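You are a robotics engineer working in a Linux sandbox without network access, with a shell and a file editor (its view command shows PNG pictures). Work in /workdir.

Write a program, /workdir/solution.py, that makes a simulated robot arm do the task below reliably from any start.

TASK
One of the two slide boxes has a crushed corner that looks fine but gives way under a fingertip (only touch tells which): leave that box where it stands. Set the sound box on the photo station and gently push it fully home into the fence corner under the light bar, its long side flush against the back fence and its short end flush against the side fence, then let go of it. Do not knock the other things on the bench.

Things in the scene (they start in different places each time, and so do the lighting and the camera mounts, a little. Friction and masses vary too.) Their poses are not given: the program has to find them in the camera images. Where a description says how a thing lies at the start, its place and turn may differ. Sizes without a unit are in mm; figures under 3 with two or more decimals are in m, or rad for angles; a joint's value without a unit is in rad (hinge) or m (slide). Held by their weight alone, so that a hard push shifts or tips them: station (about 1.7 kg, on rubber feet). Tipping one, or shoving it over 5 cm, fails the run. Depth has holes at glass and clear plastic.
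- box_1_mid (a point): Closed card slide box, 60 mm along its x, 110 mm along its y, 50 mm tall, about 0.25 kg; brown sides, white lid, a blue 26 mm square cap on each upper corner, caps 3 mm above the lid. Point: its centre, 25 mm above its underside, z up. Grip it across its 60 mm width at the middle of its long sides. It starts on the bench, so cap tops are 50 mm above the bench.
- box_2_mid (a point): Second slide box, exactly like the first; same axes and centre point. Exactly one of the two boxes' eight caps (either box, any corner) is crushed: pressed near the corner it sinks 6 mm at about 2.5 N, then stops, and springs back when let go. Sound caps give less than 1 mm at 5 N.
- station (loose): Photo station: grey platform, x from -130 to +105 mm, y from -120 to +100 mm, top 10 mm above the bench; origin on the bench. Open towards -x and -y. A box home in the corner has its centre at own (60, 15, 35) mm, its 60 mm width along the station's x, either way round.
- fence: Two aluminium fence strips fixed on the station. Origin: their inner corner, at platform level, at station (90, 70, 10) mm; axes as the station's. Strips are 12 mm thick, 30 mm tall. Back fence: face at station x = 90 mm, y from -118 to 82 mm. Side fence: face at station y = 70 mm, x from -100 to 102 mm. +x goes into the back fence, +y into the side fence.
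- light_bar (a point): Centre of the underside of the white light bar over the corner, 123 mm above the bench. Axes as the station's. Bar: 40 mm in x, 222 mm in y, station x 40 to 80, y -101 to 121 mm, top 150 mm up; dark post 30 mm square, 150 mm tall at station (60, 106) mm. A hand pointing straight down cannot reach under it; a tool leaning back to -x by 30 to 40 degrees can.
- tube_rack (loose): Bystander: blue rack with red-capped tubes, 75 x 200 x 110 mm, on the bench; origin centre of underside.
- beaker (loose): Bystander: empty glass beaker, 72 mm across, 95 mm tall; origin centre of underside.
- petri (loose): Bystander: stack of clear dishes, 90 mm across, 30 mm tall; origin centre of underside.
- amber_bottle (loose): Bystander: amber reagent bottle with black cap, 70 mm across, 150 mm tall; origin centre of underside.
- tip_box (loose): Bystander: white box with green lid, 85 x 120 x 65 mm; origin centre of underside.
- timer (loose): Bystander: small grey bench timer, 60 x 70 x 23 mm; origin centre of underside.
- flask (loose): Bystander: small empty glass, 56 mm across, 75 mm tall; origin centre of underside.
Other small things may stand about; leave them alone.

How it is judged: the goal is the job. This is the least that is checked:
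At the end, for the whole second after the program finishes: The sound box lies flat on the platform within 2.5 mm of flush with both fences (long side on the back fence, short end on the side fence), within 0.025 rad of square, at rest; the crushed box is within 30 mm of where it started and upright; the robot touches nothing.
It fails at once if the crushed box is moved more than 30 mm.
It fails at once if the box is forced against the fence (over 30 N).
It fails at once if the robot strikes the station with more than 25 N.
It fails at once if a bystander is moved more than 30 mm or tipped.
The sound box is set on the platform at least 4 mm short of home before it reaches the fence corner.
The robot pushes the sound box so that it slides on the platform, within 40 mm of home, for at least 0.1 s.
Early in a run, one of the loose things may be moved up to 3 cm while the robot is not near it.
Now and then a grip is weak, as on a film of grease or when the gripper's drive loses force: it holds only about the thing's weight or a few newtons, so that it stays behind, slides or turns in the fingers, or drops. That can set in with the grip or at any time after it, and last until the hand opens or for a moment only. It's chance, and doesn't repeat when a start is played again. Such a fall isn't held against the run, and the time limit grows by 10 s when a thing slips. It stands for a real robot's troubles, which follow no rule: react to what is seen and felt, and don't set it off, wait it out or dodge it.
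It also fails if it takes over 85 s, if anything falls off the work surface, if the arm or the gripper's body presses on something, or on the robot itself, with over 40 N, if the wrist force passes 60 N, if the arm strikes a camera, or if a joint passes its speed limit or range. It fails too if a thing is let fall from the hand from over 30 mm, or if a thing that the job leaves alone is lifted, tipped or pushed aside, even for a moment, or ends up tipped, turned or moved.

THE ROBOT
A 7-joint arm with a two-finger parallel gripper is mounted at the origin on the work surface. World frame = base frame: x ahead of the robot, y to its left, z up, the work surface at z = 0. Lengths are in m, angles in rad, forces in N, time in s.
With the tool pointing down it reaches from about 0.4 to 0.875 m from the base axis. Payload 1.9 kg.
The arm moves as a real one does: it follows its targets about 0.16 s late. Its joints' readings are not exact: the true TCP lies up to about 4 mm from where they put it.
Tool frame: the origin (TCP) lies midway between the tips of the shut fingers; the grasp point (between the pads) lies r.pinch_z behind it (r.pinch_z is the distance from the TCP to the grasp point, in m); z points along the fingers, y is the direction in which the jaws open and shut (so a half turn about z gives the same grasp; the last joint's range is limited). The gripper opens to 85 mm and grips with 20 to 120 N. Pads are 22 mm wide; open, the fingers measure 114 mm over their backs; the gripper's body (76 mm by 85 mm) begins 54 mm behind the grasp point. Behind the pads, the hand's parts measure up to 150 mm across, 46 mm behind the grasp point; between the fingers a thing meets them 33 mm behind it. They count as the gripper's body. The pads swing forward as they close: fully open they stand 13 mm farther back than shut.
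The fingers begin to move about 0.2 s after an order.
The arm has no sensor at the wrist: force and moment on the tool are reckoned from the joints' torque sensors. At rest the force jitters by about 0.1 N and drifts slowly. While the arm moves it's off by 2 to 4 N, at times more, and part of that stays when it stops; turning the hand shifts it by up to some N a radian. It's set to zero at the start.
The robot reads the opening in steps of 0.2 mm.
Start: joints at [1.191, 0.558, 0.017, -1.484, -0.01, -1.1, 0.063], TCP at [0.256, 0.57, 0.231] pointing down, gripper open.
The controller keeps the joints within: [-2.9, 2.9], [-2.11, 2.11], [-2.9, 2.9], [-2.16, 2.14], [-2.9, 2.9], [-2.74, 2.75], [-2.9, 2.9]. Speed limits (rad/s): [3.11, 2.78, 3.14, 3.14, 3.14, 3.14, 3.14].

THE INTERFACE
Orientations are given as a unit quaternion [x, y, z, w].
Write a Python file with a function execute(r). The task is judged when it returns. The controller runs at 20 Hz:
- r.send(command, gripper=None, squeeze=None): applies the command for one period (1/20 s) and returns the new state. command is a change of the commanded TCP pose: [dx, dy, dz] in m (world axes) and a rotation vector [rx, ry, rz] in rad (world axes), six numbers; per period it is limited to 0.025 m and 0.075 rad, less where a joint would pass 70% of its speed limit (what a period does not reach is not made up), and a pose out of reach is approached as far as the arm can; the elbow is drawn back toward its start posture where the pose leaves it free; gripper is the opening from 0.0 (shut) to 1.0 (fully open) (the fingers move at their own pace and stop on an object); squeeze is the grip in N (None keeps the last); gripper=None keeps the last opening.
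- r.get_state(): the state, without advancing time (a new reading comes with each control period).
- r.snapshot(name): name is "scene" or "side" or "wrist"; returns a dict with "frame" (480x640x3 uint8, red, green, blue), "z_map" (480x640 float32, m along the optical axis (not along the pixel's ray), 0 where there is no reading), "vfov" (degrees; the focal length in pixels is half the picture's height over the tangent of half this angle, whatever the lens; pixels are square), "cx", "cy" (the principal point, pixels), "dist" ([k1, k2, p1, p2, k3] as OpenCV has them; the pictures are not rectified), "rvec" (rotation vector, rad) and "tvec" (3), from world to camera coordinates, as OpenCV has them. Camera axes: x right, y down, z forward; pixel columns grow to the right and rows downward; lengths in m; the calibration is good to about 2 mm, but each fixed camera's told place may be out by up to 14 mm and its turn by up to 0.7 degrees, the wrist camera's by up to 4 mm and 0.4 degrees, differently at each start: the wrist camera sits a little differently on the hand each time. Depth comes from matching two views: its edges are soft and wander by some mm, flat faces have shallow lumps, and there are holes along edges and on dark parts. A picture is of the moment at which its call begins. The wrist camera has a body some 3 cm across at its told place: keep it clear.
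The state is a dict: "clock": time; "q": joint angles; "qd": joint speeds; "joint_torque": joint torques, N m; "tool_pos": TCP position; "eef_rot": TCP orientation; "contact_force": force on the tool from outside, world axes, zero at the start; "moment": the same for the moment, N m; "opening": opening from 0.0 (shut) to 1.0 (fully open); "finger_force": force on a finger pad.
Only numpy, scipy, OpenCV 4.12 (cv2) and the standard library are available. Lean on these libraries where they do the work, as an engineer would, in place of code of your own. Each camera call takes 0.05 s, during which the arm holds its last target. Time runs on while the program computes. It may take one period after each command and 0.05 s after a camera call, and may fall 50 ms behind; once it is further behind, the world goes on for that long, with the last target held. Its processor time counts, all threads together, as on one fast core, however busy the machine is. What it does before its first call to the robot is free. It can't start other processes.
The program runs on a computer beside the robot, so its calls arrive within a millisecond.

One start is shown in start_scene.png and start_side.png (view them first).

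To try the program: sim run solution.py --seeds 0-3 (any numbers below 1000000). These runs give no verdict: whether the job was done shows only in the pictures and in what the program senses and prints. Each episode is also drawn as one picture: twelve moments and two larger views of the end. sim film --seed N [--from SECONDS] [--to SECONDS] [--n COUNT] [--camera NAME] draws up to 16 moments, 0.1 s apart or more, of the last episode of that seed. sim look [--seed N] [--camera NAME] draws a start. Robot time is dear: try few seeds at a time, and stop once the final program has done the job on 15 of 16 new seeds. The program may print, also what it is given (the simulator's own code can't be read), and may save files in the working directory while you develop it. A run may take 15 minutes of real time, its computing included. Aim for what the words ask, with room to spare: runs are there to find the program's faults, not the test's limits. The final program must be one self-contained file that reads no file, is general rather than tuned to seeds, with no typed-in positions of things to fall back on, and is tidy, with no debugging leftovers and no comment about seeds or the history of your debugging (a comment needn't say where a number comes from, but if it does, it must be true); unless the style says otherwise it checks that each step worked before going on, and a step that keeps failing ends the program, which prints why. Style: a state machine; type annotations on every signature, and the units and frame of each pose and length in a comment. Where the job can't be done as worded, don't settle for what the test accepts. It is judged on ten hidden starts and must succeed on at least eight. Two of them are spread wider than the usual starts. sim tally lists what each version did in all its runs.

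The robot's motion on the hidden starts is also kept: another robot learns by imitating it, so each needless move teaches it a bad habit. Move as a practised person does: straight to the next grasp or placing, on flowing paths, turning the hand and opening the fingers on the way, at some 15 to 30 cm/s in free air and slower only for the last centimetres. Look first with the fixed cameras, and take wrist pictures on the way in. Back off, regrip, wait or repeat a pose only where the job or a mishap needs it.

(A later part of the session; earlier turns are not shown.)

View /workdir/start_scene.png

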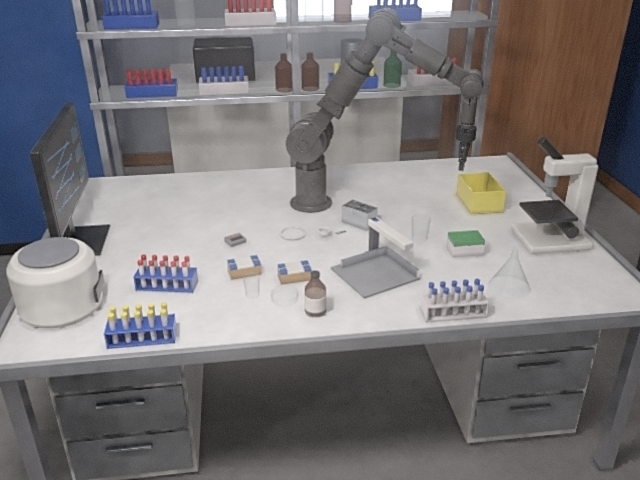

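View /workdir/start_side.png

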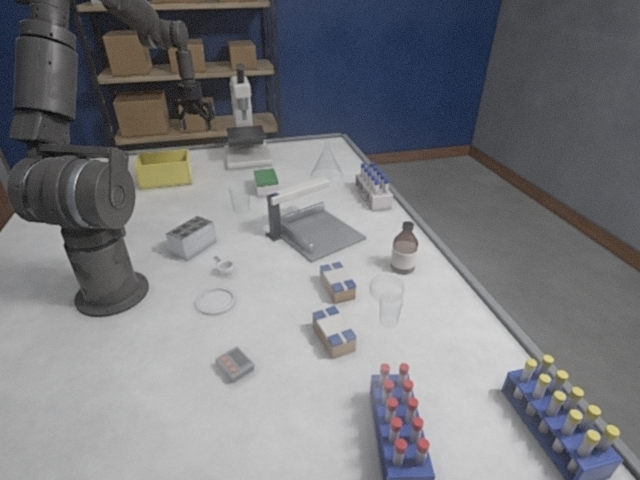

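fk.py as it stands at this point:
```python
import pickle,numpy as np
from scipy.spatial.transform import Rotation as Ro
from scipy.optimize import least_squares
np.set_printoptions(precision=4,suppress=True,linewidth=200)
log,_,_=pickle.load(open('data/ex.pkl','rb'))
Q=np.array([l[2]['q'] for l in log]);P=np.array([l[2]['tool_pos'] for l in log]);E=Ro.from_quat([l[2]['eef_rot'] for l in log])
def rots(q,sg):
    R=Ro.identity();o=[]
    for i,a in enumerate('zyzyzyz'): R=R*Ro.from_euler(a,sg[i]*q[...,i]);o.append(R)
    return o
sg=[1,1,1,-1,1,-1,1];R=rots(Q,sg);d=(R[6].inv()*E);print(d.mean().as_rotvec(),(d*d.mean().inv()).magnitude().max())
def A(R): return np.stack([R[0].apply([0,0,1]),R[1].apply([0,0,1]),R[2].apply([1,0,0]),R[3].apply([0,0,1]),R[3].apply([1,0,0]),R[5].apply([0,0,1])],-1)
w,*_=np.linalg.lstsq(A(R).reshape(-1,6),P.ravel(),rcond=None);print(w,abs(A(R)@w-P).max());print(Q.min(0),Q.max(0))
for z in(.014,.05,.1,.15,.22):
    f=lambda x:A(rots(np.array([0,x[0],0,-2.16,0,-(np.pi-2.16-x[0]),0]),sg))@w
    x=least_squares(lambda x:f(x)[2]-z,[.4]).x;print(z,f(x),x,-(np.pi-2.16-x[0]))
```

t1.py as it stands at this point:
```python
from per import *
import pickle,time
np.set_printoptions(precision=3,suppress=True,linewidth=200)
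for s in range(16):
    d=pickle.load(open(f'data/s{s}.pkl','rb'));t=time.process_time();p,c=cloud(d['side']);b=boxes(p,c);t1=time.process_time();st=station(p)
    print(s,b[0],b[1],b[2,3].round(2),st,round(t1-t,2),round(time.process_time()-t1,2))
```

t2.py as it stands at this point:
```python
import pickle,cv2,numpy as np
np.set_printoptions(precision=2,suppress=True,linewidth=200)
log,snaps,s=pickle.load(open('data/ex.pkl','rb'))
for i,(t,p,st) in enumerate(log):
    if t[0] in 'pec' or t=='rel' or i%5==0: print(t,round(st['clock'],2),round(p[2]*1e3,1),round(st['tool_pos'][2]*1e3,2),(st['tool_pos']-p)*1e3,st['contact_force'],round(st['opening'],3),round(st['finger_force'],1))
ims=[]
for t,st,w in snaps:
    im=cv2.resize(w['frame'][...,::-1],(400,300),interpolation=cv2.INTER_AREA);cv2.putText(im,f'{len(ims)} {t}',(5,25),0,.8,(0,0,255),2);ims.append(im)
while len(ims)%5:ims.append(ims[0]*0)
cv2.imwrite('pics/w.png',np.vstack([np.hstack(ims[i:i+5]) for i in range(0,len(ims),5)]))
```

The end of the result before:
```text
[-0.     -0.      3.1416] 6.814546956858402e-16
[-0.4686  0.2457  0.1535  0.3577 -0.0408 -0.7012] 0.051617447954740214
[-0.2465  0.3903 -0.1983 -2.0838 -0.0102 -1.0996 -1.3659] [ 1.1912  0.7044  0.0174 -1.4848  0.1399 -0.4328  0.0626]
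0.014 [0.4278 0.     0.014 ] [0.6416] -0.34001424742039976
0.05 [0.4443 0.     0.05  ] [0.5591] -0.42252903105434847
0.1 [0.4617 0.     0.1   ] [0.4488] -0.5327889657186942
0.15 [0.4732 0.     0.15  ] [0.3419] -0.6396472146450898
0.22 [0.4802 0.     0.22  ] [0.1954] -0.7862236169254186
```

```bash
cd /workdir; sed -i 's/^def A(R).*/def A(R): return np.concatenate([r.as_matrix() for r in R],-1)/; s/rcond=None/rcond=1e-9/' fk.py; python3 fk.py
```

```text
[-0.     -0.      3.1416] 6.814546956858402e-16
Traceback (most recent call last):
  File "/workdir/fk.py", line 13, in <module>
    w,*_=np.linalg.lstsq(A(R).reshape(-1,6),P.ravel(),rcond=1e-9);print(w,abs(A(R)@w-P).max());print(Q.min(0),Q.max(0))
                         ~~~~~~~~~~~~^^^^^^
ValueError: cannot reshape array of size 34839 into shape (6)
```

```bash
cd /workdir; sed -i 's/reshape(-1,6)/reshape(-1,21)/' fk.py; python3 fk.py
```

```text
[-0.     -0.      3.1416] 6.814546956858402e-16
[ 0.      0.045   0.3014 -0.      0.045   0.2549  0.     -0.0349  0.2549  0.     -0.0349  0.1978 -0.     -0.027   0.1978  0.     -0.027   0.1612 -0.      0.      0.1612] 2.9976021664879227e-15
[-0.2465  0.3903 -0.1983 -2.0838 -0.0102 -1.0996 -1.3659] [ 1.1912  0.7044  0.0174 -1.4848  0.1399 -0.4328  0.0626]
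0.014 [ 0.4371 -0.0338  0.014 ] [0.6425] -0.33908383291760635
0.05 [ 0.4327 -0.0338  0.05  ] [0.5598] -0.42181250419020566
0.1 [ 0.4215 -0.0338  0.1   ] [0.4428] -0.5387486592165123
0.15 [ 0.4038 -0.0338  0.15  ] [0.3218] -0.6597742666217825
0.22 [ 0.3663 -0.0338  0.22  ] [0.1405] -0.8410652859434178
```

```bash
cd /workdir; cat > solution.py <<'E'
"""Find the sound slide box by touch, set it on the photo station and push it home.

Units are m, rad, N and s throughout. A Pose maps a body's frame to the world frame
unless a comment says otherwise. Frames:
  world    the robot's base, z up, the bench at z = 0
  tool     origin at the TCP, z along the fingers, y across the jaws, camera towards +x
  box      origin at the centre of the underside, x across the width, z up
  station  origin on the bench, +x into the back fence, +y into the side fence
"""
from collections import Counter
from enum import Enum, auto
from functools import lru_cache
from itertools import product
from typing import Any, Callable, NamedTuple, Optional, Sequence

import cv2
import numpy as np
from scipy.spatial.transform import RigidTransform as Pose
from scipy.spatial.transform import Rotation

Array = np.ndarray
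UP = np.array([0.0, 0.0, 1.0])

# Solids are lists of cuboids: (low corner, high corner), m, in the solid's own frame.
BOX = np.array([[[-30, -55, 0], [30, 55, 50]]]) / 1000
STATION = np.array([[[-130, -120, 0], [105, 100, 10]],      # platform
                    [[90, -118, 10], [102, 82, 40]],        # back fence
                    [[-100, 70, 10], [102, 82, 40]],        # side fence
                    [[40, -101, 123], [80, 121, 150]],      # light bar
                    [[45, 91, 0], [75, 121, 150]]]) / 1000  # post
BOX_TOP, LID_TOP, CAP_SIZE = 0.050, 0.047, 0.026  # m, box frame
BOX_HALF_WIDTH, BOX_HALF_LENGTH = 0.030, 0.055    # m, box frame
HOME = np.array([0.060, 0.015, 0.010])            # m, station frame: box origin when home
SET_DOWN = np.array([-0.055, 0.004, 0.010])       # m, station frame: upright hand clears the bar
HOME_TOLERANCE, SQUARE_TOLERANCE = 0.0018, 0.02   # m, rad

# Arm and hand; lengths in m along each link.
SHOULDER = np.array([0.0, 0.0, 0.3014])           # m, world frame
UPPER_ARM, FOREARM, WRIST_OFFSET, HAND = 0.5098, 0.3956, 0.054, 0.3224
SPAN = (0.443, 0.895)                             # m, shoulder-to-wrist range the elbow allows
TIP_HALF = np.array([0.011, 0.007])               # m, tool x and y: half size of the shut tips
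SHUT, PUSH_OPENING, WIDE = 0.0, 0.55, 0.96        # shares of the full opening
HELD = (0.64, 0.76)                               # range of the opening with the box in hand
CLOSE_GRIP, CARRY_GRIP = 20.0, 40.0               # N

# Motion.
DT = 0.05                                         # s, control period
TRAVEL, NEAR, SLIDE, CREEP = 0.27, 0.15, 0.07, 0.005  # m/s
TURN = 1.2                                        # rad/s
ACCEL, TURN_ACCEL = 0.9, 4.5                      # m/s^2, rad/s^2
BUMP_FORCE = 14.0                                 # N, rise that stops a free move
PRESS_POINT = np.array([0.019, 0.045])            # m, box frame: where a cap is pressed
GRASP_HEIGHT = 0.032                              # m, box frame: height of the grasp point
PUSH_LEAN = np.radians(35.0)                      # rad, towards station -x
PUSH_HEIGHT = 0.024                               # m, station frame: TCP height while pushing
PUSH_REACH = 0.007                                # m, station x: from the TCP to the tips' edge
MAX_FAILURES = 3

# Top-down search grid, world frame.
CELL = 0.004                                      # m
BENCH = np.array([[0.2, -0.65], [1.0, 0.65]])     # m, low and high xy of the space within reach


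class State(Enum):
    SURVEY = auto()
    VISIT = auto()
    PROBE = auto()
    GRASP = auto()
    CARRY = auto()
    PLACE = auto()
    LINE_UP = auto()
    PUSH = auto()
    INSPECT = auto()
    NUDGE = auto()
    REFIND = auto()
    DONE = auto()


class StepFailed(Exception):
    """A step did not work; `retry` is the state that may mend it, if there is one."""

    def __init__(self, why: str, retry: Optional[State] = None) -> None:
        super().__init__(why)
        self.retry = retry


# ---------------------------------------------------------------- geometry

def pose(position: Array, rotation: Rotation) -> Pose:
    return Pose.from_components(np.asarray(position, float), rotation)


def about_z(angle: float) -> Rotation:
    return Rotation.from_rotvec(angle * UP)


def yaw_of(body: Pose) -> float:
    """Heading of the body's x axis, rad, in the frame that the pose maps to."""
    x_axis = body.as_matrix()[:3, 0]
    return float(np.arctan2(x_axis[1], x_axis[0]))


def tilt_of(body: Pose) -> float:
    """Angle between the body's z axis and the vertical, rad."""
    return float(np.arccos(np.clip(body.as_matrix()[2, 2], -1.0, 1.0)))


def upright(body: Pose) -> Pose:
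    return pose(body.translation, about_z(yaw_of(body)))


def shifted(body: Pose, offset: Array) -> Pose:
    """The pose moved by `offset` (m, world frame)."""
    return pose(body.translation + offset, body.rotation)


def facing(box: Pose, yaw: float) -> Pose:
    """The box's pose or its half-turned twin, whichever heads nearer `yaw` (rad, world)."""
    return box if np.cos(yaw_of(box) - yaw) >= 0 else box * Pose.from_rotation(about_z(np.pi))


def hand_down(yaw: float) -> Rotation:
    """Tool orientation pointing down, with tool x heading `yaw` (rad)."""
    return Rotation.from_euler("ZX", [yaw, np.pi])


def capped(vector: Array, limit: float) -> Array:
    return vector * min(1.0, limit / max(np.linalg.norm(vector), 1e-12))


def inside(points: Array, body: Pose, solid: Array, margin: float) -> Array:
    """Which points (m, world frame) lie in the solid grown by `margin` (m)."""
    local = body.inv().apply(points)[:, None]
    return ((local > solid[:, 0] - margin) & (local < solid[:, 1] + margin)).all(2).any(1)


def underside(box: Pose) -> float:
    """Height of the box's lowest corner, m, in the frame that the pose maps to."""
    return float(box.apply(list(product(*BOX[0].T)))[:, 2].min())


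def arm_shape(tool: Pose) -> tuple[Array, float]:
    """Shoulder-to-wrist vector (m, world frame) and sine of the wrist's bend, elbow up."""
    fingers = tool.as_matrix()[:3, 2]
    root = tool.translation - HAND * fingers - SHOULDER
    hinge = np.cross(UP, root)
    for _ in range(4):
        wrist = root + WRIST_OFFSET * hinge / np.linalg.norm(hinge)
        span = np.linalg.norm(wrist)
        across = np.cross(UP, wrist) / np.hypot(*wrist[:2])
        cosine = (span ** 2 + FOREARM ** 2 - UPPER_ARM ** 2) / (2 * span * FOREARM)
        forearm = Rotation.from_rotvec(across * np.arccos(min(cosine, 1.0))).apply(wrist / span)
        hinge = np.cross(forearm, fingers)
    return wrist, float(np.linalg.norm(hinge))


def least_lean(tool_poses: Callable[[float], Sequence[Pose]]) -> float:
    """The smallest lean (rad) for which all the tool poses are comfortably in reach."""
    for lean in np.arange(0.0, 0.62, 0.03):
        if all(SPAN[0] + 0.006 < np.linalg.norm(wrist) < SPAN[1] and bend > 0.2
               for wrist, bend in map(arm_shape, tool_poses(lean))):
            return float(lean)
    raise StepFailed("the next pose is out of the arm's reach")


# -------------------------------------------------------------- perception

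class View(NamedTuple):
    points: Array    # m, world frame
    blueness: Array  # per point, from -1 to 1
    eye: Array       # m, world frame: the camera's place

    def where(self, keep: Array) -> "View":
        return View(self.points[keep], self.blueness[keep], self.eye)


class Faces(NamedTuple):
    bounds: Array    # m, body frame: low and high corner of each rectangle
    normals: Array   # body frame, outward
    blue: Array


def faces_of(solid: Array, blue: bool = False, sides: Sequence[int] = range(6)) -> Faces:
    """The cuboids' faces; `sides` picks among -x, +x, -y, +y, -z, +z."""
    bounds, normals = [], []
    for cuboid, side in product(solid, sides):
        axis, end = divmod(side, 2)
        face = cuboid.copy()
        face[:, axis] = cuboid[end, axis]
        bounds.append(face)
        normals.append(np.eye(3)[axis] * (2 * end - 1))
    return Faces(np.array(bounds), np.array(normals), np.full(len(bounds), blue))


def box_faces() -> Faces:
    """The box's four sides, the cross of lid that shows between the caps, and the caps."""
    x, y = BOX_HALF_WIDTH, BOX_HALF_LENGTH
    inner_x, inner_y = x - CAP_SIZE, y - CAP_SIZE
    blocks = np.array([[[-a, -b, 0], [a, b, LID_TOP]]
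                       for a, b in ((x, y), (inner_x, y), (x, inner_y))])
    caps = np.sort([[[i * inner_x, j * inner_y, LID_TOP], [i * x, j * y, BOX_TOP]]
                    for i, j in product((-1, 1), repeat=2)], axis=1)
    groups = (faces_of(blocks[:1], sides=range(4)), faces_of(blocks[1:], sides=[5]),
              faces_of(caps, blue=True))
    return Faces(*map(np.concatenate, zip(*groups)))


BOX_FACES, STATION_FACES = box_faces(), faces_of(STATION)


def camera_matrix(vfov: float, cx: float, cy: float) -> Array:
    focal = 240 / np.tan(np.radians(vfov) / 2)
    return np.array([[focal, 0, cx], [0, focal, cy], [0, 0, 1]])


@lru_cache(maxsize=None)
def pixel_rays(vfov: float, cx: float, cy: float, dist: tuple, step: int) -> Array:
    """Rays of unit depth, camera frame, through every `step`-th pixel."""
    pixels = np.dstack(np.meshgrid(np.arange(0.0, 640, step), np.arange(0.0, 480, step)))
    flat = cv2.undistortPoints(pixels.reshape(-1, 1, 2), camera_matrix(vfov, cx, cy),
                               np.array(dist))
    return cv2.convertPointsToHomogeneous(flat).reshape(*pixels.shape[:2], 3)


def camera_rays(shot: dict, step: int) -> tuple[Array, Array]:
    """The camera's place (m) and its rays of unit depth, both in the world frame."""
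    to_world = cv2.Rodrigues(shot["rvec"])[0].T
    rays = pixel_rays(shot["vfov"], shot["cx"], shot["cy"], tuple(shot["dist"]), step)
    return -to_world @ shot["tvec"], cv2.transform(rays, to_world)


def over_bench(points: Array) -> Array:
    """Which points (m, world frame) lie in the searched space."""
    x, y, z = np.moveaxis(points, -1, 0)
    return ((x > BENCH[0, 0]) & (x < BENCH[1, 0]) & (y > BENCH[0, 1]) & (y < BENCH[1, 1])
            & (z > -0.04) & (z < 0.3))


def view_of(shot: dict, step: int) -> View:
    """Every `step`-th pixel as a point, leaving out the smear along depth edges."""
    eye, rays = camera_rays(shot, step)
    depth = np.ascontiguousarray(shot["z_map"][::step, ::step])
    jump = cv2.morphologyEx(cv2.medianBlur(depth, 3), cv2.MORPH_GRADIENT,
                            cv2.getStructuringElement(cv2.MORPH_CROSS, (3, 3)))
    points = eye + rays * depth[..., None]
    keep = (depth > 0) & (jump < 0.02 * step * depth) & over_bench(points)
    red, _, blue = shot["frame"][::step, ::step][keep].astype(np.float32).T
    return View(points[keep], (blue - red) / (blue + red + 10), eye)


def levelled(view: View) -> View:
    """The view with the bench put at z = 0 and the bench's colour taken as neutral."""
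    sample = view.points[::20]
    basis = np.c_[sample[:, :2], np.ones(len(sample))]
    plane = np.array([0.0, 0.0, np.median(sample[:, 2])])
    for band in (0.012, 0.006, 0.004):  # m
        bench = np.abs(sample[:, 2] - basis @ plane) < band
        plane = np.linalg.lstsq(basis[bench], sample[bench, 2], rcond=None)[0]
    points = view.points - np.outer(view.points[:, :2] @ plane[:2] + plane[2], UP)
    return View(points, view.blueness - np.median(view.blueness[::20][bench]), view.eye)


def glass_points(first: dict, second: dict) -> Array:
    """Points (m, world frame) in one camera's depth holes that the other does not see past."""
    eye, rays = camera_rays(first, 1)
    holes = cv2.morphologyEx((first["z_map"] == 0).astype(np.uint8), cv2.MORPH_OPEN,
                             np.ones((7, 7), np.uint8))
    rays = rays[(holes > 0) & (rays[..., 2] < -0.1)][::7]
    points = np.vstack([eye + rays * (height - eye[2]) / rays[:, 2:]
                        for height in np.arange(0.02, 0.10, 0.015)])
    points = points[over_bench(points)]
    if len(points) == 0:
        return points
    matrix = camera_matrix(second["vfov"], second["cx"], second["cy"])
    pixels = cv2.projectPoints(points, second["rvec"], second["tvec"], matrix, second["dist"])[0]
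    column, row = np.clip(pixels[:, 0].round(), 0, [639, 479]).astype(int).T
    depth = points @ cv2.Rodrigues(second["rvec"])[0][2] + second["tvec"][2]
    return points[cv2.medianBlur(second["z_map"], 5)[row, column] < depth]


def plan_stencils(draw: Callable[[Array, Array], list[Array]], radius: float,
                  turn: float) -> list[tuple[float, Array]]:
    """Top-down weight layers `draw(x, y)` (m, body frame), at headings up to `turn` (rad)."""
    ticks = np.arange(-round(radius / CELL), round(radius / CELL) + 1) * CELL
    x, y = np.meshgrid(ticks, ticks, indexing="ij")
    return [(yaw, np.float32(draw(x * np.cos(yaw) + y * np.sin(yaw),
                                  y * np.cos(yaw) - x * np.sin(yaw))))
            for yaw in np.arange(0.0, turn, np.pi / 24)]


def draw_box(x: Array, y: Array) -> list[Array]:
    """Weights for the layers: blue at box height, pale at box height, taller."""
    outside = np.maximum(abs(x) - BOX_HALF_WIDTH, abs(y) - BOX_HALF_LENGTH)
    middle = (outside < 0) & (abs(y) < BOX_HALF_LENGTH - CAP_SIZE)
    caps = (outside < 0) & ~middle & (abs(x) > BOX_HALF_WIDTH - CAP_SIZE)
    ring = (outside > 0.006) & (outside < 0.018)
    middle, caps, ring = (mask / mask.sum() for mask in (middle, caps, ring))
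    return [(caps - middle) / 2 - ring, middle / 2 - ring, -(caps + middle) / 2]


def draw_station(x: Array, y: Array) -> list[Array]:
    """Weights for the layers: platform height, fence height, bar height."""
    platform, back, side, bar, _ = ((x > low[0]) & (x < high[0]) & (y > low[1]) & (y < high[1])
                                    for low, high in STATION)
    return [mask / mask.sum() / 3 for mask in (platform, back | side, bar)]


BOX_STENCILS = plan_stencils(draw_box, 0.088, np.pi)
STATION_STENCILS = plan_stencils(draw_station, 0.18, 2 * np.pi)


def best_match(layers: Sequence[Array], stencils: list[tuple[float, Array]],
               window: Array) -> tuple[Pose, float]:
    """The best pose and its score in `window` (m, world frame: low and high xy)."""
    edges = [np.arange(low, high, CELL) for low, high in window.T]
    maps = [cv2.morphologyEx(np.float32(np.histogram2d(*points[:, :2].T, edges)[0] > 0),
                             cv2.MORPH_CLOSE, np.ones((3, 3), np.uint8)) for points in layers]
    scores = np.array([sum(cv2.filter2D(layer, -1, weight, borderType=cv2.BORDER_CONSTANT)
                           for layer, weight in zip(maps, weights)) for _, weights in stencils])
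    k, i, j = np.unravel_index(scores.argmax(), scores.shape)
    place = np.array([edges[0][i] + CELL / 2, edges[1][j] + CELL / 2, 0.0])
    return pose(place, about_z(stencils[k][0])), float(scores[k, i, j])


def search_box(view: View, window: Array) -> Optional[Pose]:
    """Rough pose of the clearest upright box in `window` (m, world frame: low and high xy)."""
    height = view.points[:, 2]
    top, blue = (height > 0.040) & (height < 0.070), view.blueness > 0.08
    found, score = best_match([view.points[keep] for keep in (top & blue, top & ~blue,
                                                              height > 0.078)],
                              BOX_STENCILS, window)
    return found if score > 0.33 else None


def search_station(view: View) -> Optional[Pose]:
    """Rough pose of the station."""
    height = view.points[:, 2]
    bands = ((0.006, 0.015), (0.022, 0.045), (0.118, 0.158))  # m, world z
    found, score = best_match([view.points[(height > low) & (height < high)]
                               for low, high in bands], STATION_STENCILS, BENCH)
    return found if score > 0.45 else None


def thinned(keep: Array, count: int) -> Array:
    """At most `count` indices of the mask's true entries."""
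    return np.random.default_rng(0).permutation(np.flatnonzero(keep))[:count]


def align(view: View, blue: Array, faces: Faces, guess: Pose, slack: float,
          may_tilt: bool) -> tuple[Pose, Array]:
    """Fit the visible faces to points of like colour, from a guess up to `slack` (m) off.

    Returns the pose and each point's distance (m) from the model.
    """
    body = guess
    damping = np.diag([0.2, 0.2, 0.2, *[1e-3 if may_tilt else 1e9] * 2, 1e-3])
    for scale in np.r_[np.geomspace(slack, 0.0015, 11), [0.0015] * 4]:
        to_body = body.inv()
        local = to_body.apply(view.points)
        seen = ((to_body.apply(view.eye) - faces.bounds[:, 0]) * faces.normals).sum(1) > 0
        low, high = faces.bounds[seen].transpose(1, 0, 2)[..., None]
        columns = np.ascontiguousarray(local.T)
        offsets = columns - np.minimum(np.maximum(columns, low), high)
        cost = (offsets ** 2).sum(1) + (faces.blue[seen, None] != blue)
        offset = offsets[cost.argmin(0), :, np.arange(len(local))]
        distance = np.linalg.norm(offset, axis=1) + 1e-9
        normal = offset / distance[:, None]
        jacobian = np.c_[normal, np.cross(local, normal)]
        weighted = jacobian.T / (1 + (distance / scale) ** 2) ** 2
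        move = np.linalg.solve(weighted @ jacobian + damping, weighted @ distance)
        body = body * pose(move[:3], Rotation.from_rotvec(move[3:]))
    return body, distance


def fit_box(view: View, guess: Pose, slack: float, may_tilt: bool = True) -> Optional[Pose]:
    """The box's pose, from a guess up to `slack` (m) off; None if it is not there."""
    above = view.points[:, 2] > max(underside(guess) + 0.014 - slack, 0.020)
    view = view.where(above)
    view = view.where(thinned(inside(view.points, guess, BOX, slack), 1500))
    if len(view.points) < 200:
        return None
    top = view.blueness[view.points[:, 2] > np.percentile(view.points[:, 2], 40)]
    blue = view.blueness > max(0.05, 0.45 * np.percentile(top, 90))
    box, distance = align(view, blue, BOX_FACES, guess, slack, may_tilt)
    close = distance < 0.003
    return box if close.mean() > 0.6 and (close & blue).sum() > 60 else None


def fit_station(view: View, guess: Pose, slack: float) -> Optional[Pose]:
    """The station's pose, from a guess up to `slack` (m) off; None if it is not there."""
    view = view.where(view.points[:, 2] > guess.translation[2] + 0.006)
    raised = view.points[:, 2] > guess.translation[2] + 0.016
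    near = inside(view.points, guess, STATION, slack)
    uprights, floor = thinned(near & raised, 800), thinned(near & ~raised, 400)
    if len(uprights) < 100:
        return None
    view = view.where(np.r_[uprights, floor])
    station, distance = align(view, np.zeros(len(view.points), bool), STATION_FACES, guess,
                              slack, may_tilt=False)
    return station if (distance[:len(uprights)] < 0.004).mean() > 0.6 else None


# ------------------------------------------------------------------ motion

class Arm:
    """Smooth, force-guarded motion of the commanded tool pose."""

    def __init__(self, robot: Any) -> None:
        self.robot = robot
        self.state = robot.get_state()
        self.target = self.tool       # commanded tool pose
        self.velocity = np.zeros(3)   # m/s, world frame
        self.spin = np.zeros(3)       # rad/s, world frame
        self.opening = 1.0
        self.squeeze = CLOSE_GRIP

    @property
    def tool(self) -> Pose:
        """The measured tool pose."""
        return pose(self.state["tool_pos"], Rotation.from_quat(self.state["eef_rot"]))

    @property
    def force(self) -> Array:
        """Force on the tool, N, world frame."""
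        return np.asarray(self.state["contact_force"])

    @property
    def touch(self) -> float:
        """Force on both pads together, N."""
        return 2 * self.state["finger_force"]

    def holds_box(self) -> bool:
        return HELD[0] < self.state["opening"] < HELD[1]

    def step(self, velocity: Array, spin: Array = np.zeros(3)) -> None:
        """Move for one period (m/s and rad/s, world frame), staying within the arm's reach."""
        goal = pose(self.target.translation + velocity * DT,
                    Rotation.from_rotvec(spin * DT) * self.target.rotation)
        wrist, _ = arm_shape(goal)
        span = np.linalg.norm(wrist)
        goal = shifted(goal, wrist * (np.clip(span, *SPAN) / span - 1))
        command = np.r_[goal.translation - self.target.translation, spin * DT]
        self.state = self.robot.send(command, gripper=self.opening, squeeze=self.squeeze)
        self.target, self.velocity, self.spin = goal, velocity, spin

    def hold(self, until: Callable[[], bool], timeout: float) -> bool:
        """Keep the target until the condition holds; False after `timeout` (s)."""
        for _ in range(round(timeout / DT)):
            if until():
                return True
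            self.step(np.zeros(3))
        return until()

    def halt(self) -> None:
        """Stop at once, taking back the travel that the lagging arm has yet to make."""
        heading = self.velocity / max(np.linalg.norm(self.velocity), 1e-9)
        lead = max(0.0, (self.target.translation - self.tool.translation) @ heading)  # m
        periods = int(lead / 0.02) + 1
        for _ in range(periods):
            self.step(-heading * lead / periods / DT)
        self.velocity = np.zeros(3)

    def glide(self, goal: Pose, via: Sequence[Array] = (), speed: float = TRAVEL,
              turn: float = TURN, early: float = 0.0,
              until: Callable[[], bool] = lambda: False, retry: Optional[State] = None) -> None:
        """Flow to the tool pose `goal`, rounding the corners `via` (m, world frame).

        Returns still moving when `early` (s) of cruising are left or `until` holds, so that
        the next move carries on without a stop. A bump fails the step, towards `retry`.
        """
        route = [*via, goal.translation]
        calm = np.linalg.norm(self.force)
        while not until():
            here, pace = self.target.translation, np.linalg.norm(self.velocity)
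            corner = 0.002 + pace * DT + pace ** 2 / (2.5 * ACCEL)  # m
            while len(route) > 1 and np.linalg.norm(route[0] - here) < corner:
                route.pop(0)
            legs = np.linalg.norm(np.diff([here, *route], axis=0), axis=1) + 1e-9
            twist = (goal.rotation * self.target.rotation.inv()).as_rotvec()
            length, angle = legs.sum(), np.linalg.norm(twist) + 1e-9
            cruise = max(length / speed, angle / turn)  # s
            if cruise < early or (length < 2e-4 and angle < 1e-3):
                return
            braking = np.sqrt(max(length / ACCEL, angle / TURN_ACCEL) / 1.3)  # s
            rate = 1 / max(cruise, braking, DT)
            wanted = (route[0] - here) / legs[0] * length * rate
            self.step(self.velocity + capped(wanted - self.velocity, ACCEL * DT),
                      self.spin + capped(twist * rate - self.spin, TURN_ACCEL * DT))
            calm = min(calm, np.linalg.norm(self.force))
            if np.linalg.norm(self.force) > calm + BUMP_FORCE and self.force @ self.velocity < 0:
                self.halt()
                raise StepFailed("the hand bumped into something", retry)

    def look(self) -> tuple[View, Pose]:
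        """A wrist view without the hand in it, and the tool pose it was taken from."""
        self.state = self.robot.get_state()
        tool = self.tool
        view = view_of(self.robot.snapshot("wrist"), 2)
        x, y, z = tool.inv().apply(view.points).T  # m, tool frame
        jaw = 0.0425 * self.state["opening"] - 0.005
        fingers = (abs(x) < np.where(z < -0.03, 0.027, 0.017)) & (abs(y) > jaw) & (z < 0.006)
        hand = (fingers & (abs(y) < jaw + 0.025 - z)) | ((abs(x) < 0.05) & (z < -0.05))
        return view.where(~(hand & (abs(y) < 0.085))), tool


# ----------------------------------------------------------- state machine

class Job:
    """One method per state; each returns the next state or raises StepFailed."""

    def __init__(self, robot: Any) -> None:
        self.robot = robot
        self.arm = Arm(robot)
        self.box = self.other = self.station = Pose.identity()  # world poses, set by the survey
        self.obstacles = np.empty((0, 3))  # m, world frame: points on the bystanders
        self.registered = False            # the survey is matched to the wrist camera
        self.sound = False                 # self.box is known to be the sound one
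        self.cap_height: Optional[float] = None  # m, world z of cap tops as felt
        self.in_hand = Pose.identity()     # box pose in the tool frame

    def run(self) -> None:
        state, failures = State.SURVEY, Counter()
        while state is not State.DONE:
            try:
                state = getattr(self, state.name.lower())()
            except StepFailed as failure:
                failures[state] += 1
                if failure.retry is None or failures[state] > MAX_FAILURES:
                    print(f"Giving up in {state.name}: {failure}")
                    return
                print(f"{state.name}: {failure}; going to {failure.retry.name}")
                state = failure.retry
        print("The sound box is home.")

    # Helpers

    def clear_height(self, start: Array, end: Array, radius: float) -> float:
        """World z (m) of the tallest thing within `radius` (m) of a move (m, world frame)."""
        lid = np.array(list(product(*np.linspace(*BOX[0, :, :2], 5).T, [BOX_TOP])))
        points = np.vstack([self.obstacles, self.other.apply(lid)])
        offsets, line = points[:, :2] - start[:2], (end - start)[:2]
        along = np.clip(offsets @ line / max(line @ line, 1e-9), 0.0, 1.0)
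        reach = np.where(along > 0, radius, 0.7 * radius)
        near = np.linalg.norm(offsets - np.outer(along, line), axis=1) < reach
        return float(points[near, 2].max(initial=0.0))

    def spot_box(self, radius: float) -> Optional[Pose]:
        """Search a wrist view for the box within `radius` (m) of where it was last known."""
        view, _ = self.arm.look()
        centre = self.box.translation[:2]
        view = view.where(view.points[:, 2] > 0.02)
        view = view.where(~inside(view.points, self.other, BOX, 0.004))
        rough = search_box(view, centre + np.array([[-1], [1]]) * (radius + 0.075))
        found = None if rough is None else fit_box(view, rough, 0.018)
        if found is None or np.linalg.norm(found.translation[:2] - centre) > radius:
            return None
        return facing(found, yaw_of(self.box))

    def track_held_box(self, station_slack: float = 0.0) -> None:
        """Measure the box in the hand and, given a slack (m), the station as well."""
        view, tool = self.arm.look()
        box = fit_box(view, tool * self.in_hand, 0.03)
        self.box = tool * self.in_hand if box is None else box
        self.in_hand = tool.inv() * self.box
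        if not self.arm.holds_box():
            raise StepFailed("the box slipped out of the fingers", State.REFIND)
        if station_slack:
            self.track_station(view, station_slack)

    def track_station(self, view: View, slack: float) -> bool:
        """Refit the station, which may be `slack` (m) off; False if it is not made out."""
        rest = view.where(~inside(view.points, self.box, BOX, 0.005))
        station = fit_station(rest, self.station, slack)
        if station is not None:
            self.station = station
        return station is not None

    def box_on_station(self, slack: float) -> Optional[Pose]:
        """The box's pose in the station frame, from one view; it may be `slack` (m) off."""
        view, _ = self.arm.look()
        view = view.where(view.points[:, 2] > self.station.translation[2] + 0.006)
        box = fit_box(view.where(~inside(view.points, self.station, STATION[1:3], 0.004)),
                      self.box, slack)
        if box is None:
            return None
        self.box = facing(box, yaw_of(self.station))
        return self.station.inv() * self.box if self.track_station(view, 0.012) else None

    def press_poses(self) -> list[Pose]:
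        """Tool poses that put the shut tips' lowest point on each cap, in pressing order."""
        box = upright(self.box)
        spots = box.apply([[*(PRESS_POINT * signs), BOX_TOP]
                           for signs in ((1, 1), (1, -1), (-1, -1), (-1, 1))])
        axis = np.cross(box.translation, UP) / np.hypot(*box.translation[:2])

        def poses(lean: float) -> list[Pose]:
            hand = Rotation.from_rotvec(lean * axis) * hand_down(yaw_of(box) - np.pi / 2)
            slope = hand.as_matrix()[2, :2]
            low_edge = hand.apply([*(-TIP_HALF * np.clip(8 * slope, -0.8, 0.8)), 0.0])
            low_edge[2] = -TIP_HALF @ abs(slope)
            return [pose(spot - low_edge, hand) for spot in spots]

        return poses(least_lean(poses))

    def grasp_pose(self) -> Pose:
        """Tool pose for the grasp, leaning mostly along the box if reach calls for it."""
        box = upright(self.box)
        outward = box.rotation.inv().apply(box.translation) / np.hypot(*box.translation[:2])
        set_down = self.station * Pose.from_translation(SET_DOWN)

        def poses(lean: float) -> list[Pose]:
            hand = Rotation.from_rotvec([lean, 0.15 * lean * outward[0], 0]) * hand_down(-np.pi / 2)
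            grip = pose(GRASP_HEIGHT * UP + hand.apply(self.robot.pinch_z * UP), hand)  # box frame
            return [box * grip, set_down * grip]

        return poses(least_lean(poses))[0]

    def place_pose(self) -> Pose:
        """Tool pose at which the held box meets the platform, as level as reach allows."""
        def poses(lean: float) -> list[Pose]:
            box = pose(SET_DOWN, Rotation.from_euler("x", lean))  # station frame
            box = shifted(box, (SET_DOWN[2] - underside(box)) * UP)
            return [self.station * box * self.in_hand.inv()]

        return poses(least_lean(poses))[0]

    def push_pose(self, x: float, y: float) -> Pose:
        """Leaning tool pose with the TCP at (x, y) (m, station frame), fit for the whole push."""
        def poses(roll: float) -> list[Pose]:
            hand = Rotation.from_euler("XY", [roll, -PUSH_LEAN]) * hand_down(0.0)
            height = PUSH_HEIGHT + 0.025 * np.sin(roll)
            return [self.station * pose([*spot, height], hand)
                    for spot in ((x, y), (-0.04, HOME[1]), (HOME[0] - BOX_HALF_WIDTH, HOME[1]))]

        return poses(least_lean(poses))[0]

    def handy(self, box: Pose) -> Pose:
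        """The box's pose, turned the way round that asks the least of the wrist."""
        x, y, _ = box.translation
        if np.hypot(x, y) < SPAN[0] + 0.045:  # the hand may have to lean, camera side out
            return facing(box, np.arctan2(y, x) + np.pi / 2)
        return facing(box, yaw_of(self.station))

    def shove(self, end: Array, heading: Array, creep: float) -> bool:
        """Slide the box until the TCP reaches `end` (m, world frame) or is stopped.

        `heading` is the world direction of the fence ahead. The last `creep` (m) is covered
        slowly enough to meet that fence gently. True if something stopped the box.
        """
        arm = self.arm
        free, drag = arm.force @ heading, []
        while (left := np.linalg.norm(way := end - arm.target.translation)) > CREEP * DT:
            pace = min(np.linalg.norm(arm.velocity) + 0.3 * DT, SLIDE)
            if creep:
                pace = min(pace, 0.8 * CREEP + 3.0 * max(left - creep, 0.0))
            elif left < pace * DT:
                break
            arm.step(way / left * pace)
            load = max(arm.touch, free - arm.force @ heading - 4.0)
            if load > 0.3:
                drag.append(load)
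            limit = np.median(drag) + 3.5 if creep and len(drag) > 5 else 10.0  # N
            if load > np.clip(limit, 5.0, 10.0):
                arm.halt()
                return True
        return False

    # States

    def survey(self) -> State:
        """Find the station, the boxes and the bystanders with the fixed cameras."""
        side, scene = self.robot.snapshot("side"), self.robot.snapshot("scene")
        view = levelled(view_of(side, 1))
        view = view.where((view.points[:, 2] > 0.006) & (view.points[:, 2] < 0.18))
        rough = search_station(view)
        station = None if rough is None else fit_station(view, rough, 0.015)
        if station is None:
            raise StepFailed("the station is not to be seen", State.SURVEY)
        view = view.where(~inside(view.points, station, STATION, 0.012))
        boxes = []
        for _ in range(2):
            rough = search_box(view, BENCH)
            if rough is None:
                raise StepFailed("two boxes are not to be seen", State.SURVEY)
            fitted = fit_box(view, rough, 0.01, may_tilt=False)
            boxes.append(rough if fitted is None else fitted)
            view = view.where(~inside(view.points, boxes[-1], BOX, 0.015))
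        hand = self.arm.tool.translation
        self.box, self.other = sorted(boxes, key=lambda b: np.linalg.norm(b.translation - hand))
        self.station = station
        points = np.vstack([view.points[view.points[:, 2] > 0.03], glass_points(side, scene)])
        envelope = np.array([[STATION[:, 0].min(0), STATION[:, 1].max(0)]])
        self.obstacles = points[~inside(points, station, envelope, 0.015)]
        return State.VISIT

    def visit(self) -> State:
        """Fly to the box and pin it down with the wrist camera on the way in."""
        arm = self.arm
        self.box = self.handy(self.box)
        arm.opening = WIDE if self.sound else SHUT
        hand = (self.grasp_pose() if self.sound else self.press_poses()[0]).rotation
        start, end = arm.target.translation, self.box.apply([0.0, 0.02 * (not self.sound), 0.105])
        height = self.clear_height(start, end, 0.08) + 0.03  # m, world z
        if start[2] > 0.18:  # stay above the light bar until close to the box
            via = [np.r_[(end + capped(start - end, 0.11))[:2], max(height, 0.18)]]
        else:
            via = [np.r_[spot[:2], height] for spot in (start, end) if spot[2] < height]
        arm.glide(pose(end, hand), via, early=0.06)
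        box = self.spot_box(0.07)
        if box is None:
            raise StepFailed("the box is not where it was seen", State.VISIT)
        if not self.registered:
            offset = box.translation - self.box.translation
            if np.linalg.norm(offset) > 0.025:  # more than a camera's error: the box has moved
                offset *= UP
            self.station, self.other = shifted(self.station, offset), shifted(self.other, offset)
            self.obstacles = self.obstacles + offset
            self.registered = True
        self.box = box
        return State.GRASP if self.sound else State.PROBE

    def press(self, floor: float) -> tuple[float, bool]:
        """Creep down on a cap, the TCP no lower than `floor` (m, world z).

        Returns the TCP's world z (m) at first touch, and whether the cap gave way.
        """
        arm = self.arm
        free, first = [arm.force[2]], None
        while first is not None or arm.tool.translation[2] > floor:
            arm.step(-CREEP * UP)
            height = arm.tool.translation[2]
            load = max(arm.touch, arm.force[2] - np.median(free) - 5.0)
            if load < 0.2:
                free.append(arm.force[2])
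                first = None
                continue
            first = height if first is None else first
            if load > 3.2 or first - height > 0.0035:
                arm.halt()
                return first, first - height > 0.002
        raise StepFailed("the fingertips missed the cap", State.VISIT)

    def probe(self) -> State:
        """Press the box's caps in turn. Four firm ones clear it; a soft one clears the other."""
        arm = self.arm
        hop = 0.013 * UP  # m, world frame: clearance between caps
        arm.glide(shifted(self.press_poses()[0], 0.02 * UP), speed=NEAR, early=0.08,
                  retry=State.VISIT)
        box = fit_box(arm.look()[0], self.box, 0.012)
        if box is None:
            raise StepFailed("the box is no longer under the hand", State.VISIT)
        self.box = box
        seen_height = box.translation[2] + BOX_TOP  # m, world z
        for number, cap in enumerate(self.press_poses()):
            if self.cap_height is None:
                height, doubt = min(seen_height, BOX_TOP), 0.0065  # m
            else:
                height, doubt = self.cap_height, 0.002 if number else 0.003
            cap = shifted(cap, (height - seen_height) * UP)
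            arm.glide(shifted(cap, doubt * UP), [cap.translation + hop], NEAR, retry=State.VISIT)
            touched, soft = self.press(cap.translation[2] - doubt - 0.003)
            self.cap_height = height + touched - cap.translation[2]
            arm.glide(shifted(cap, (touched - cap.translation[2]) * UP + hop), speed=NEAR,
                      until=lambda: arm.touch == 0 and arm.target.translation[2] > touched + 0.006)
            arm.hold(lambda: arm.touch < 1.5, 0.5)
            if soft:
                print(f"Cap {number + 1} of the first box gave way: the other box is sound.")
                self.box, self.other, self.sound = self.other, self.box, True
                return State.VISIT
        print("All four caps of the first box are firm: it is sound.")
        self.sound = True
        return State.GRASP

    def grasp(self) -> State:
        """Come down over the box with open fingers and grip it across its width."""
        arm = self.arm
        arm.opening, arm.squeeze = WIDE, CLOSE_GRIP
        arm.glide(shifted(self.grasp_pose(), 0.06 * UP), speed=NEAR, early=0.05, retry=State.REFIND)
        box = fit_box(arm.look()[0], self.box, 0.02)
        if box is None or not arm.hold(lambda: arm.state["opening"] > 0.8, 1.5):
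            raise StepFailed("the box is not under the open hand", State.REFIND)
        self.box = box
        grip = self.grasp_pose()
        arm.glide(grip, [grip.translation + 0.04 * UP], NEAR, early=0.02, retry=State.REFIND)
        arm.opening = SHUT
        arm.glide(grip, speed=NEAR, retry=State.REFIND)
        if not arm.hold(lambda: arm.holds_box() and arm.touch > CLOSE_GRIP, 0.9):
            raise StepFailed("the fingers got no firm hold", State.REFIND)
        self.in_hand = arm.tool.inv() * self.box
        return State.CARRY

    def carry(self) -> State:
        """Lift the box, see that it comes along, and take it over the platform."""
        arm = self.arm
        start, grip, rest = arm.tool.translation, self.in_hand, underside(self.box)
        end = self.place_pose()
        height = max(self.clear_height(start, end.translation, 0.095), 0.035) + 0.025  # m
        lifted = shifted(arm.target, height * UP)

        def dropped() -> bool:
            return not arm.holds_box()

        arm.glide(lifted, speed=NEAR, until=lambda: arm.tool.translation[2] > start[2] + 0.002)
        arm.squeeze = CARRY_GRIP
        arm.glide(lifted, speed=NEAR, until=lambda: arm.tool.translation[2] > start[2] + 0.012)
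        self.track_held_box()
        sag = self.in_hand.translation[2] - grip.translation[2]  # m, tool z
        if sag > 0.007 and underside(self.box) < rest + 0.008:
            arm.opening = WIDE
            raise StepFailed("the box stayed behind", State.GRASP)
        over = shifted(end, (height - SET_DOWN[2]) * UP)
        arm.glide(over, [lifted.translation], early=0.08, until=dropped, retry=State.PLACE)
        return State.PLACE

    def place(self) -> State:
        """Lower the box on the platform, short of both fences, and let go."""
        arm = self.arm

        def dropped() -> bool:
            return not arm.holds_box()

        self.track_held_box(station_slack=0.04)
        arm.glide(shifted(self.place_pose(), 0.028 * UP), speed=NEAR, early=0.04, until=dropped,
                  retry=State.PLACE)
        self.track_held_box(station_slack=0.015)
        goal = self.place_pose()
        arm.glide(shifted(goal, 0.003 * UP), [goal.translation + 0.018 * UP], SLIDE, until=dropped,
                  retry=State.PLACE)
        free = [arm.force[2]]
        while (arm.force[2] < np.median(free) + 4.0 and not dropped()
               and arm.target.translation[2] > goal.translation[2] - 0.006):
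            free.append(arm.force[2])
            arm.step(-CREEP * UP)
        self.box = arm.tool * self.in_hand
        arm.opening, arm.squeeze = WIDE, CLOSE_GRIP
        arm.halt()
        if not arm.hold(lambda: arm.state["opening"] > HELD[1], 1.5):
            raise StepFailed("the fingers do not open")
        return State.LINE_UP

    def line_up(self) -> State:
        """Swing the hand off the box and down behind it, leaning, fingers side by side."""
        arm = self.arm
        x, y, _ = (self.station.inv() * self.box).translation  # m, station frame
        standoff = BOX_HALF_WIDTH + PUSH_REACH + 0.018         # m, station x
        clear = self.box.translation[2] + BOX_TOP + 0.018      # m, world z
        if arm.target.translation[2] < clear:
            arm.glide(shifted(arm.target, (clear - arm.target.translation[2]) * UP), early=0.04)
        behind = self.push_pose(x - standoff, y)
        above = shifted(behind, (clear - behind.translation[2]) * UP)
        arm.glide(above, turn=1.1, early=1.1)
        arm.opening = PUSH_OPENING
        arm.glide(above, turn=1.1, early=0.25)
        arm.glide(behind, speed=NEAR, early=0.05)
        return State.PUSH

    def push(self) -> State:
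        """Slide the box slantwise to the side fence and along it up to the back fence."""
        arm = self.arm
        box = self.box_on_station(0.02)
        if box is None or tilt_of(box) > 0.06:
            raise StepFailed("the box is not lying flat on the platform", State.REFIND)
        axes, ahead = self.station.rotation, self.station.rotation.apply([1.0, 0.0, 0.0])
        tcp = self.station.inv().apply(arm.target.translation)  # m, station frame
        travel = HOME[0] - BOX_HALF_WIDTH - PUSH_REACH - tcp[0]  # m, station x
        gap, doubt = HOME - box.translation, 0.007               # m, station frame
        origin = arm.target.translation
        if gap[0] > 0.05:
            stopped = self.shove(origin + axes.apply([travel - 0.03, gap[1], 0.0]), ahead, 0.0)
            origin = arm.tool.translation
            x = self.station.inv().apply(origin)[0] + PUSH_REACH + BOX_HALF_WIDTH
            self.box = self.station * Pose.from_translation([x, *HOME[1:]])
            if stopped:
                return State.INSPECT
            box = self.box_on_station(0.015)
            if box is None:
                return State.INSPECT
            gap, doubt = HOME - box.translation, 0.003
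            travel = gap[0]
        sideways = min(max(gap[1], 0.0) + 0.004, 0.4 * travel)  # m, station y
        end = origin + axes.apply([travel + 0.007, sideways, 0.0])
        end[2] = arm.target.translation[2]
        self.shove(end, ahead, 0.007 + doubt)
        x = self.station.inv().apply(arm.tool.translation)[0] + PUSH_REACH + BOX_HALF_WIDTH
        self.box = self.station * Pose.from_translation([x, *HOME[1:]])
        return State.INSPECT

    def inspect(self) -> State:
        """Draw the fingers back and see whether the box is flush with both fences."""
        arm = self.arm
        arm.glide(shifted(arm.target, self.station.rotation.apply([-0.035, 0.0, 0.0])), speed=NEAR)
        arm.hold(lambda: arm.touch == 0, 0.5)
        box = self.box_on_station(0.015)
        if box is None:
            raise StepFailed("the box cannot be made out on the station", State.PUSH)
        back, side, _ = HOME - box.translation  # m, station frame
        report = (f"gaps {back * 1000:.1f} mm (back) and {side * 1000:.1f} mm (side), "
                  f"{yaw_of(box):.3f} rad off square")
        if back > HOME_TOLERANCE or abs(yaw_of(box)) > SQUARE_TOLERANCE:
            raise StepFailed(report, State.PUSH)
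        if side > HOME_TOLERANCE:
            raise StepFailed(report, State.NUDGE)
        print(f"Measured {report}.")
        return State.DONE

    def nudge(self) -> State:
        """Close a gap to the side fence by pushing the box's free end with shut fingers."""
        arm = self.arm
        x, y, _ = (self.station.inv() * self.box).translation  # m, station frame
        clear_x, end_y = x - BOX_HALF_WIDTH - 0.028, y - BOX_HALF_LENGTH - 0.028
        beside = self.push_pose(x - BOX_HALF_WIDTH + 0.010, end_y)
        corner = self.push_pose(clear_x, end_y).translation
        arm.opening = SHUT
        arm.glide(beside, [corner], SLIDE)
        sideways = self.station.rotation.apply([0.0, 1.0, 0.0])
        self.shove(beside.translation + sideways * (HOME[1] - y + 0.027), sideways, 0.018)
        self.box = shifted(self.box, sideways * (HOME[1] - y))
        arm.glide(pose(corner, beside.rotation), [beside.translation], SLIDE, early=0.1)
        arm.opening = PUSH_OPENING
        arm.glide(self.push_pose(clear_x, HOME[1]), speed=NEAR)
        return State.PUSH

    def refind(self) -> State:
        """After a mishap: open the hand, rise, and find where the box has come to rest."""
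        arm = self.arm
        arm.opening, arm.squeeze = WIDE, CLOSE_GRIP
        if arm.touch > 0:
            arm.hold(lambda: arm.state["opening"] > HELD[1], 1.0)
        spot = self.station.inv().apply(self.box.translation)  # m, station frame
        spot[0], spot[2] = min(spot[0], SET_DOWN[0]), 0.13
        here = arm.target.translation
        hand = hand_down(yaw_of(self.box) - np.pi / 2)
        arm.glide(pose(self.station.apply(spot), hand), [np.r_[here[:2], max(here[2], 0.1)]], NEAR)
        box = self.spot_box(0.13)
        if box is None or tilt_of(box) > 0.6:
            raise StepFailed("the box is not to be seen upright", State.REFIND)
        self.box = self.handy(box)
        return State.GRASP


def execute(r: Any) -> None:
    Job(r).run()
E
cat > mkdev.sh <<'E'
#!/bin/sh
# dev.py = solution + recorder
cat solution.py devtail.py $1 > dev.py
E
cat > devtail.py <<'E'

import pickle as _pk, time as _t
class _Rec:
    def __init__(s,r): s.r=r;s.pinch_z=r.pinch_z;s.log=[];s.snaps=[];s.tag='';s.job=None
    def get_state(s): return s.r.get_state()
    def send(s,c,gripper=None,squeeze=None):
        st=s.r.send(c,gripper=gripper,squeeze=squeeze);s.log.append((s.tag,np.array(c),st));return st
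    def snapshot(s,n):
        st=s.r.get_state();w=s.r.snapshot(n);j=s.job
        s.snaps.append((s.tag,n,st,w,j.box.as_matrix(),j.station.as_matrix(),j.in_hand.as_matrix()));return w
def execute(r):
    R=_Rec(r);j=Job(R);R.job=j;out=[]
    def wrap(n):
        f=getattr(j,n)
        def g():
            R.tag=n;i=len(R.log);t=r.get_state()['clock']
            try: return f()
            finally: out.append(f"{n}@{t:.1f}:{max([np.linalg.norm(l[2]['contact_force']) for l in R.log[i:]]+[0]):.0f}N")
        setattr(j,n,g)
    for s in State:
        if s is not State.DONE: wrap(s.name.lower())
    try: j.run()
    finally:
        print(' '.join(out))
        tag=int(R.snaps[0][3]['tvec'][0]*1e7)%1000000;print('TAG',tag)
        _pk.dump((R.log,R.snaps),open(f'data/r_{tag}.pkl','wb'))
E
cat > go.sh <<'E'
#!/bin/sh
sh mkdev.sh $2; sim run dev.py --seeds $1 > last.txt; grep -v -e TAG -e 'printed:' last.txt | sed 's/(forces smoothed.*limit)//'
awk '/^seed/{s=$2; sub(":","",s)} /TAG/{print "mv data/r_"$2".pkl data/run"s".pkl"}' last.txt | sh
E
cat > t4.py <<'E'
from solution import *
import pickle,time
np.set_printoptions(precision=3,suppress=True,linewidth=200)
class F:
    pinch_z=.0187
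    def __init__(s,d):s.d=d
    def get_state(s):return s.d['state']
    def snapshot(s,n):return s.d[n]
f=lambda p:np.r_[p.translation,yaw_of(p)]
import solution;bm=solution.best_match;sc=[]
def b2(*a):
    r=bm(*a);sc.append(round(r[1],2));return r
solution.best_match=b2
for s in range(16):
    sc.clear();j=Job(F(pickle.load(open(f'data/s{s}.pkl','rb'))));t=time.process_time();j.survey();t=time.process_time()-t;o=[]
    for k in range(2):
        j.box=j.handy(j.box);o+=[np.pi-tilt_of(j.press_poses()[0]),np.pi-tilt_of(j.grasp_pose()),j.clear_height(j.box.translation,j.station.apply(SET_DOWN),.095)];j.box,j.other=j.other,j.box
    print(s,f(j.box),f(j.other),f(j.station),sc,round(t,2),np.array(o),round(np.pi-tilt_of(j.push_pose(-.11,0)),2))
log,snaps,s=pickle.load(open('data/ex.pkl','rb'))
g=pose([.47,-.12,0],about_z(2.5))
for i in(8,10,11,12,16,18,20,21,22):
    a=Arm(F({'state':snaps[i][1],'wrist':snaps[i][2]}));t=time.process_time();v,_=a.look();t1=time.process_time();b=fit_box(v,g,.03);print(i,None if b is None else (f(b)*1e3,round(tilt_of(b),3)),round(t1-t,3),round(time.process_time()-t1,3))
E
python3 t4.py
```

```text
0 [ 0.554 -0.151 -0.001  2.775] [ 0.454 -0.295  0.     2.003] [ 0.479  0.076 -0.     1.611] [0.83, 0.92, 0.88] 0.86 [0.    0.    0.    0.    0.    0.049] 0.61
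1 [ 0.475 -0.156 -0.    -3.1  ] [ 0.591 -0.264  0.001  1.247] [0.616 0.14  0.    1.986] [0.77, 0.92, 0.89] 0.78 [0.   0.   0.   0.   0.   0.05] 0.61
2 [ 0.473 -0.116 -0.001  2.538] [ 0.584 -0.296 -0.     2.069] [ 0.618  0.17  -0.001  1.64 ] [0.78, 0.59, 0.52] 0.79 [0.   0.   0.   0.   0.   0.08] 0.61
Traceback (most recent call last):
  File "/workdir/t4.py", line 17, in <module>
    j.box=j.handy(j.box);o+=[np.pi-tilt_of(j.press_poses()[0]),np.pi-tilt_of(j.grasp_pose()),j.clear_height(j.box.translation,j.station.apply(SET_DOWN),.095)];j.box,j.other=j.other,j.box
                                           ~~~~~~~~~~~~~^^
  File "/workdir/solution.py", line 603, in press_poses
    return poses(least_lean(poses))
                 ~~~~~~~~~~^^^^^^^
  File "/workdir/solution.py", line 163, in least_lean
    raise StepFailed("the next pose is out of the arm's reach")
solution.StepFailed: the next pose is out of the arm's reach
```

```bash
cd /workdir; sed -i 's/axis = np.cross(box.translation, UP)/axis = np.cross(UP, box.translation)/' solution.py; OMP_NUM_THREADS=1 OPENBLAS_NUM_THREADS=1 python3 t4.py
```

```text
0 [ 0.554 -0.151 -0.001  2.775] [ 0.454 -0.295  0.     2.003] [ 0.479  0.076 -0.     1.611] [0.83, 0.92, 0.88] 0.82 [0.    0.    0.    0.    0.    0.049] 0.61
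1 [ 0.475 -0.156 -0.    -3.1  ] [ 0.591 -0.264  0.001  1.247] [0.616 0.14  0.    1.986] [0.77, 0.92, 0.89] 0.78 [0.   0.   0.   0.   0.   0.05] 0.61
2 [ 0.473 -0.116 -0.001  2.538] [ 0.584 -0.296 -0.     2.069] [ 0.618  0.17  -0.001  1.64 ] [0.78, 0.59, 0.52] 0.76 [0.   0.   0.   0.   0.   0.08] 0.61
3 [ 0.428 -0.071 -0.001  0.16 ] [ 0.541 -0.325  0.001  0.565] [ 0.571  0.138 -0.001  1.843] [0.79, 0.89, 0.8] 0.76 [0.15  0.091 0.    0.    0.    0.049] 0.61
4 [ 0.445 -0.14   0.     2.801] [ 0.535 -0.249 -0.001 -3.138] [ 0.657  0.202 -0.     1.639] [0.74, 0.92, 0.87] 0.75 [0.    0.    0.049 0.    0.    0.095] 0.61
5 [ 0.521 -0.143  0.001  2.368] [ 0.525 -0.304  0.001  2.833] [ 0.527  0.321 -0.     1.714] [0.73, 0.89, 0.88] 0.77 [0.    0.    0.    0.    0.    0.051] 0.61
6 [ 0.508 -0.214 -0.001  0.806] [ 0.616 -0.327  0.     0.188] [ 0.621  0.31  -0.001  1.744] [0.72, 0.93, 0.92] 0.76 [0.   0.   0.02 0.   0.   0.08] 0.61
7 [ 0.465 -0.073  0.     2.754] [ 0.451 -0.326  0.001  2.218] [ 0.453  0.299 -0.     1.701] [0.79, 0.93, 0.87] 0.75 [0.03 0.   0.   0.   0.   0.05] 0.61
8 [ 0.496 -0.125 -0.    -2.879] [ 0.472 -0.309  0.001  2.855] [ 0.576  0.144 -0.     1.902] [0.77, 0.91, 0.88] 0.73 [0.   0.   0.   0.   0.   0.05] 0.61
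9 [ 0.512 -0.138  0.001  1.381] [ 0.471 -0.279 -0.     2.494] [ 0.612  0.238 -0.     1.915] [0.76, 0.91, 0.89] 0.75 [0.    0.    0.    0.    0.    0.051] 0.61
10 [ 0.466 -0.143 -0.    -0.106] [ 0.438 -0.331  0.001  1.84 ] [ 0.633  0.185 -0.     1.656] [0.79, 0.91, 0.8] 0.75 [0.   0.   0.   0.   0.   0.05] 0.61
11 [ 0.572 -0.102 -0.001  0.867] [ 0.589 -0.266  0.     2.941] [ 0.539  0.152 -0.001  1.627] [0.77, 0.88, 0.85] 0.74 [0.    0.    0.    0.    0.    0.049] 0.61
12 [ 0.43  -0.15   0.001  0.216] [ 0.667 -0.171  0.     2.87 ] [ 0.579  0.285 -0.     1.685] [0.81, 0.9, 0.86] 0.75 [0.12  0.    0.    0.    0.    0.095] 0.61
13 [ 0.398 -0.099  0.001  0.238] [ 0.675 -0.19   0.     2.003] [ 0.498  0.22  -0.001  1.718] [0.8, 0.89, 0.59] 0.76 [0.27  0.151 0.    0.    0.    0.   ] 0.61
14 [ 0.604 -0.027 -0.     3.078] [ 0.542 -0.264  0.001  3.013] [0.619 0.257 0.    1.946] [0.75, 0.9, 0.84] 0.76 [0.   0.   0.   0.   0.   0.05] 0.61
15 [ 0.571 -0.103 -0.001  2.043] [ 0.511 -0.295  0.     0.221] [ 0.634  0.196 -0.     1.616] [0.81, 0.92, 0.87] 0.75 [0.    0.    0.02  0.    0.    0.049] 0.61
8 (array([ 464.071, -129.014,   -1.728, 2523.216]), 0.004) 0.019 0.009
10 (array([ 463.327, -128.411,   -1.72 , 2527.373]), 0.005) 0.009 0.008
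11 (array([ 463.811, -128.651,   -1.724, 2531.549]), 0.006) 0.006 0.009
12 (array([ 463.977, -129.089,   -1.606, 2534.24 ]), 0.01) 0.006 0.008
16 (array([ 463.302, -129.194,   -1.701, 2536.913]), 0.005) 0.006 0.008
18 (array([ 462.801, -128.761,   -1.42 , 2500.095]), 0.007) 0.006 0.008
20 (array([ 462.797, -128.92 ,   -1.661, 2482.635]), 0.007) 0.007 0.008
21 (array([ 464.534, -129.854,   -1.63 , 2507.268]), 0.004) 0.006 0.009
22 (array([ 463.624, -129.342,   20.118, 2506.97 ]), 0.001) 0.006 0.008
```

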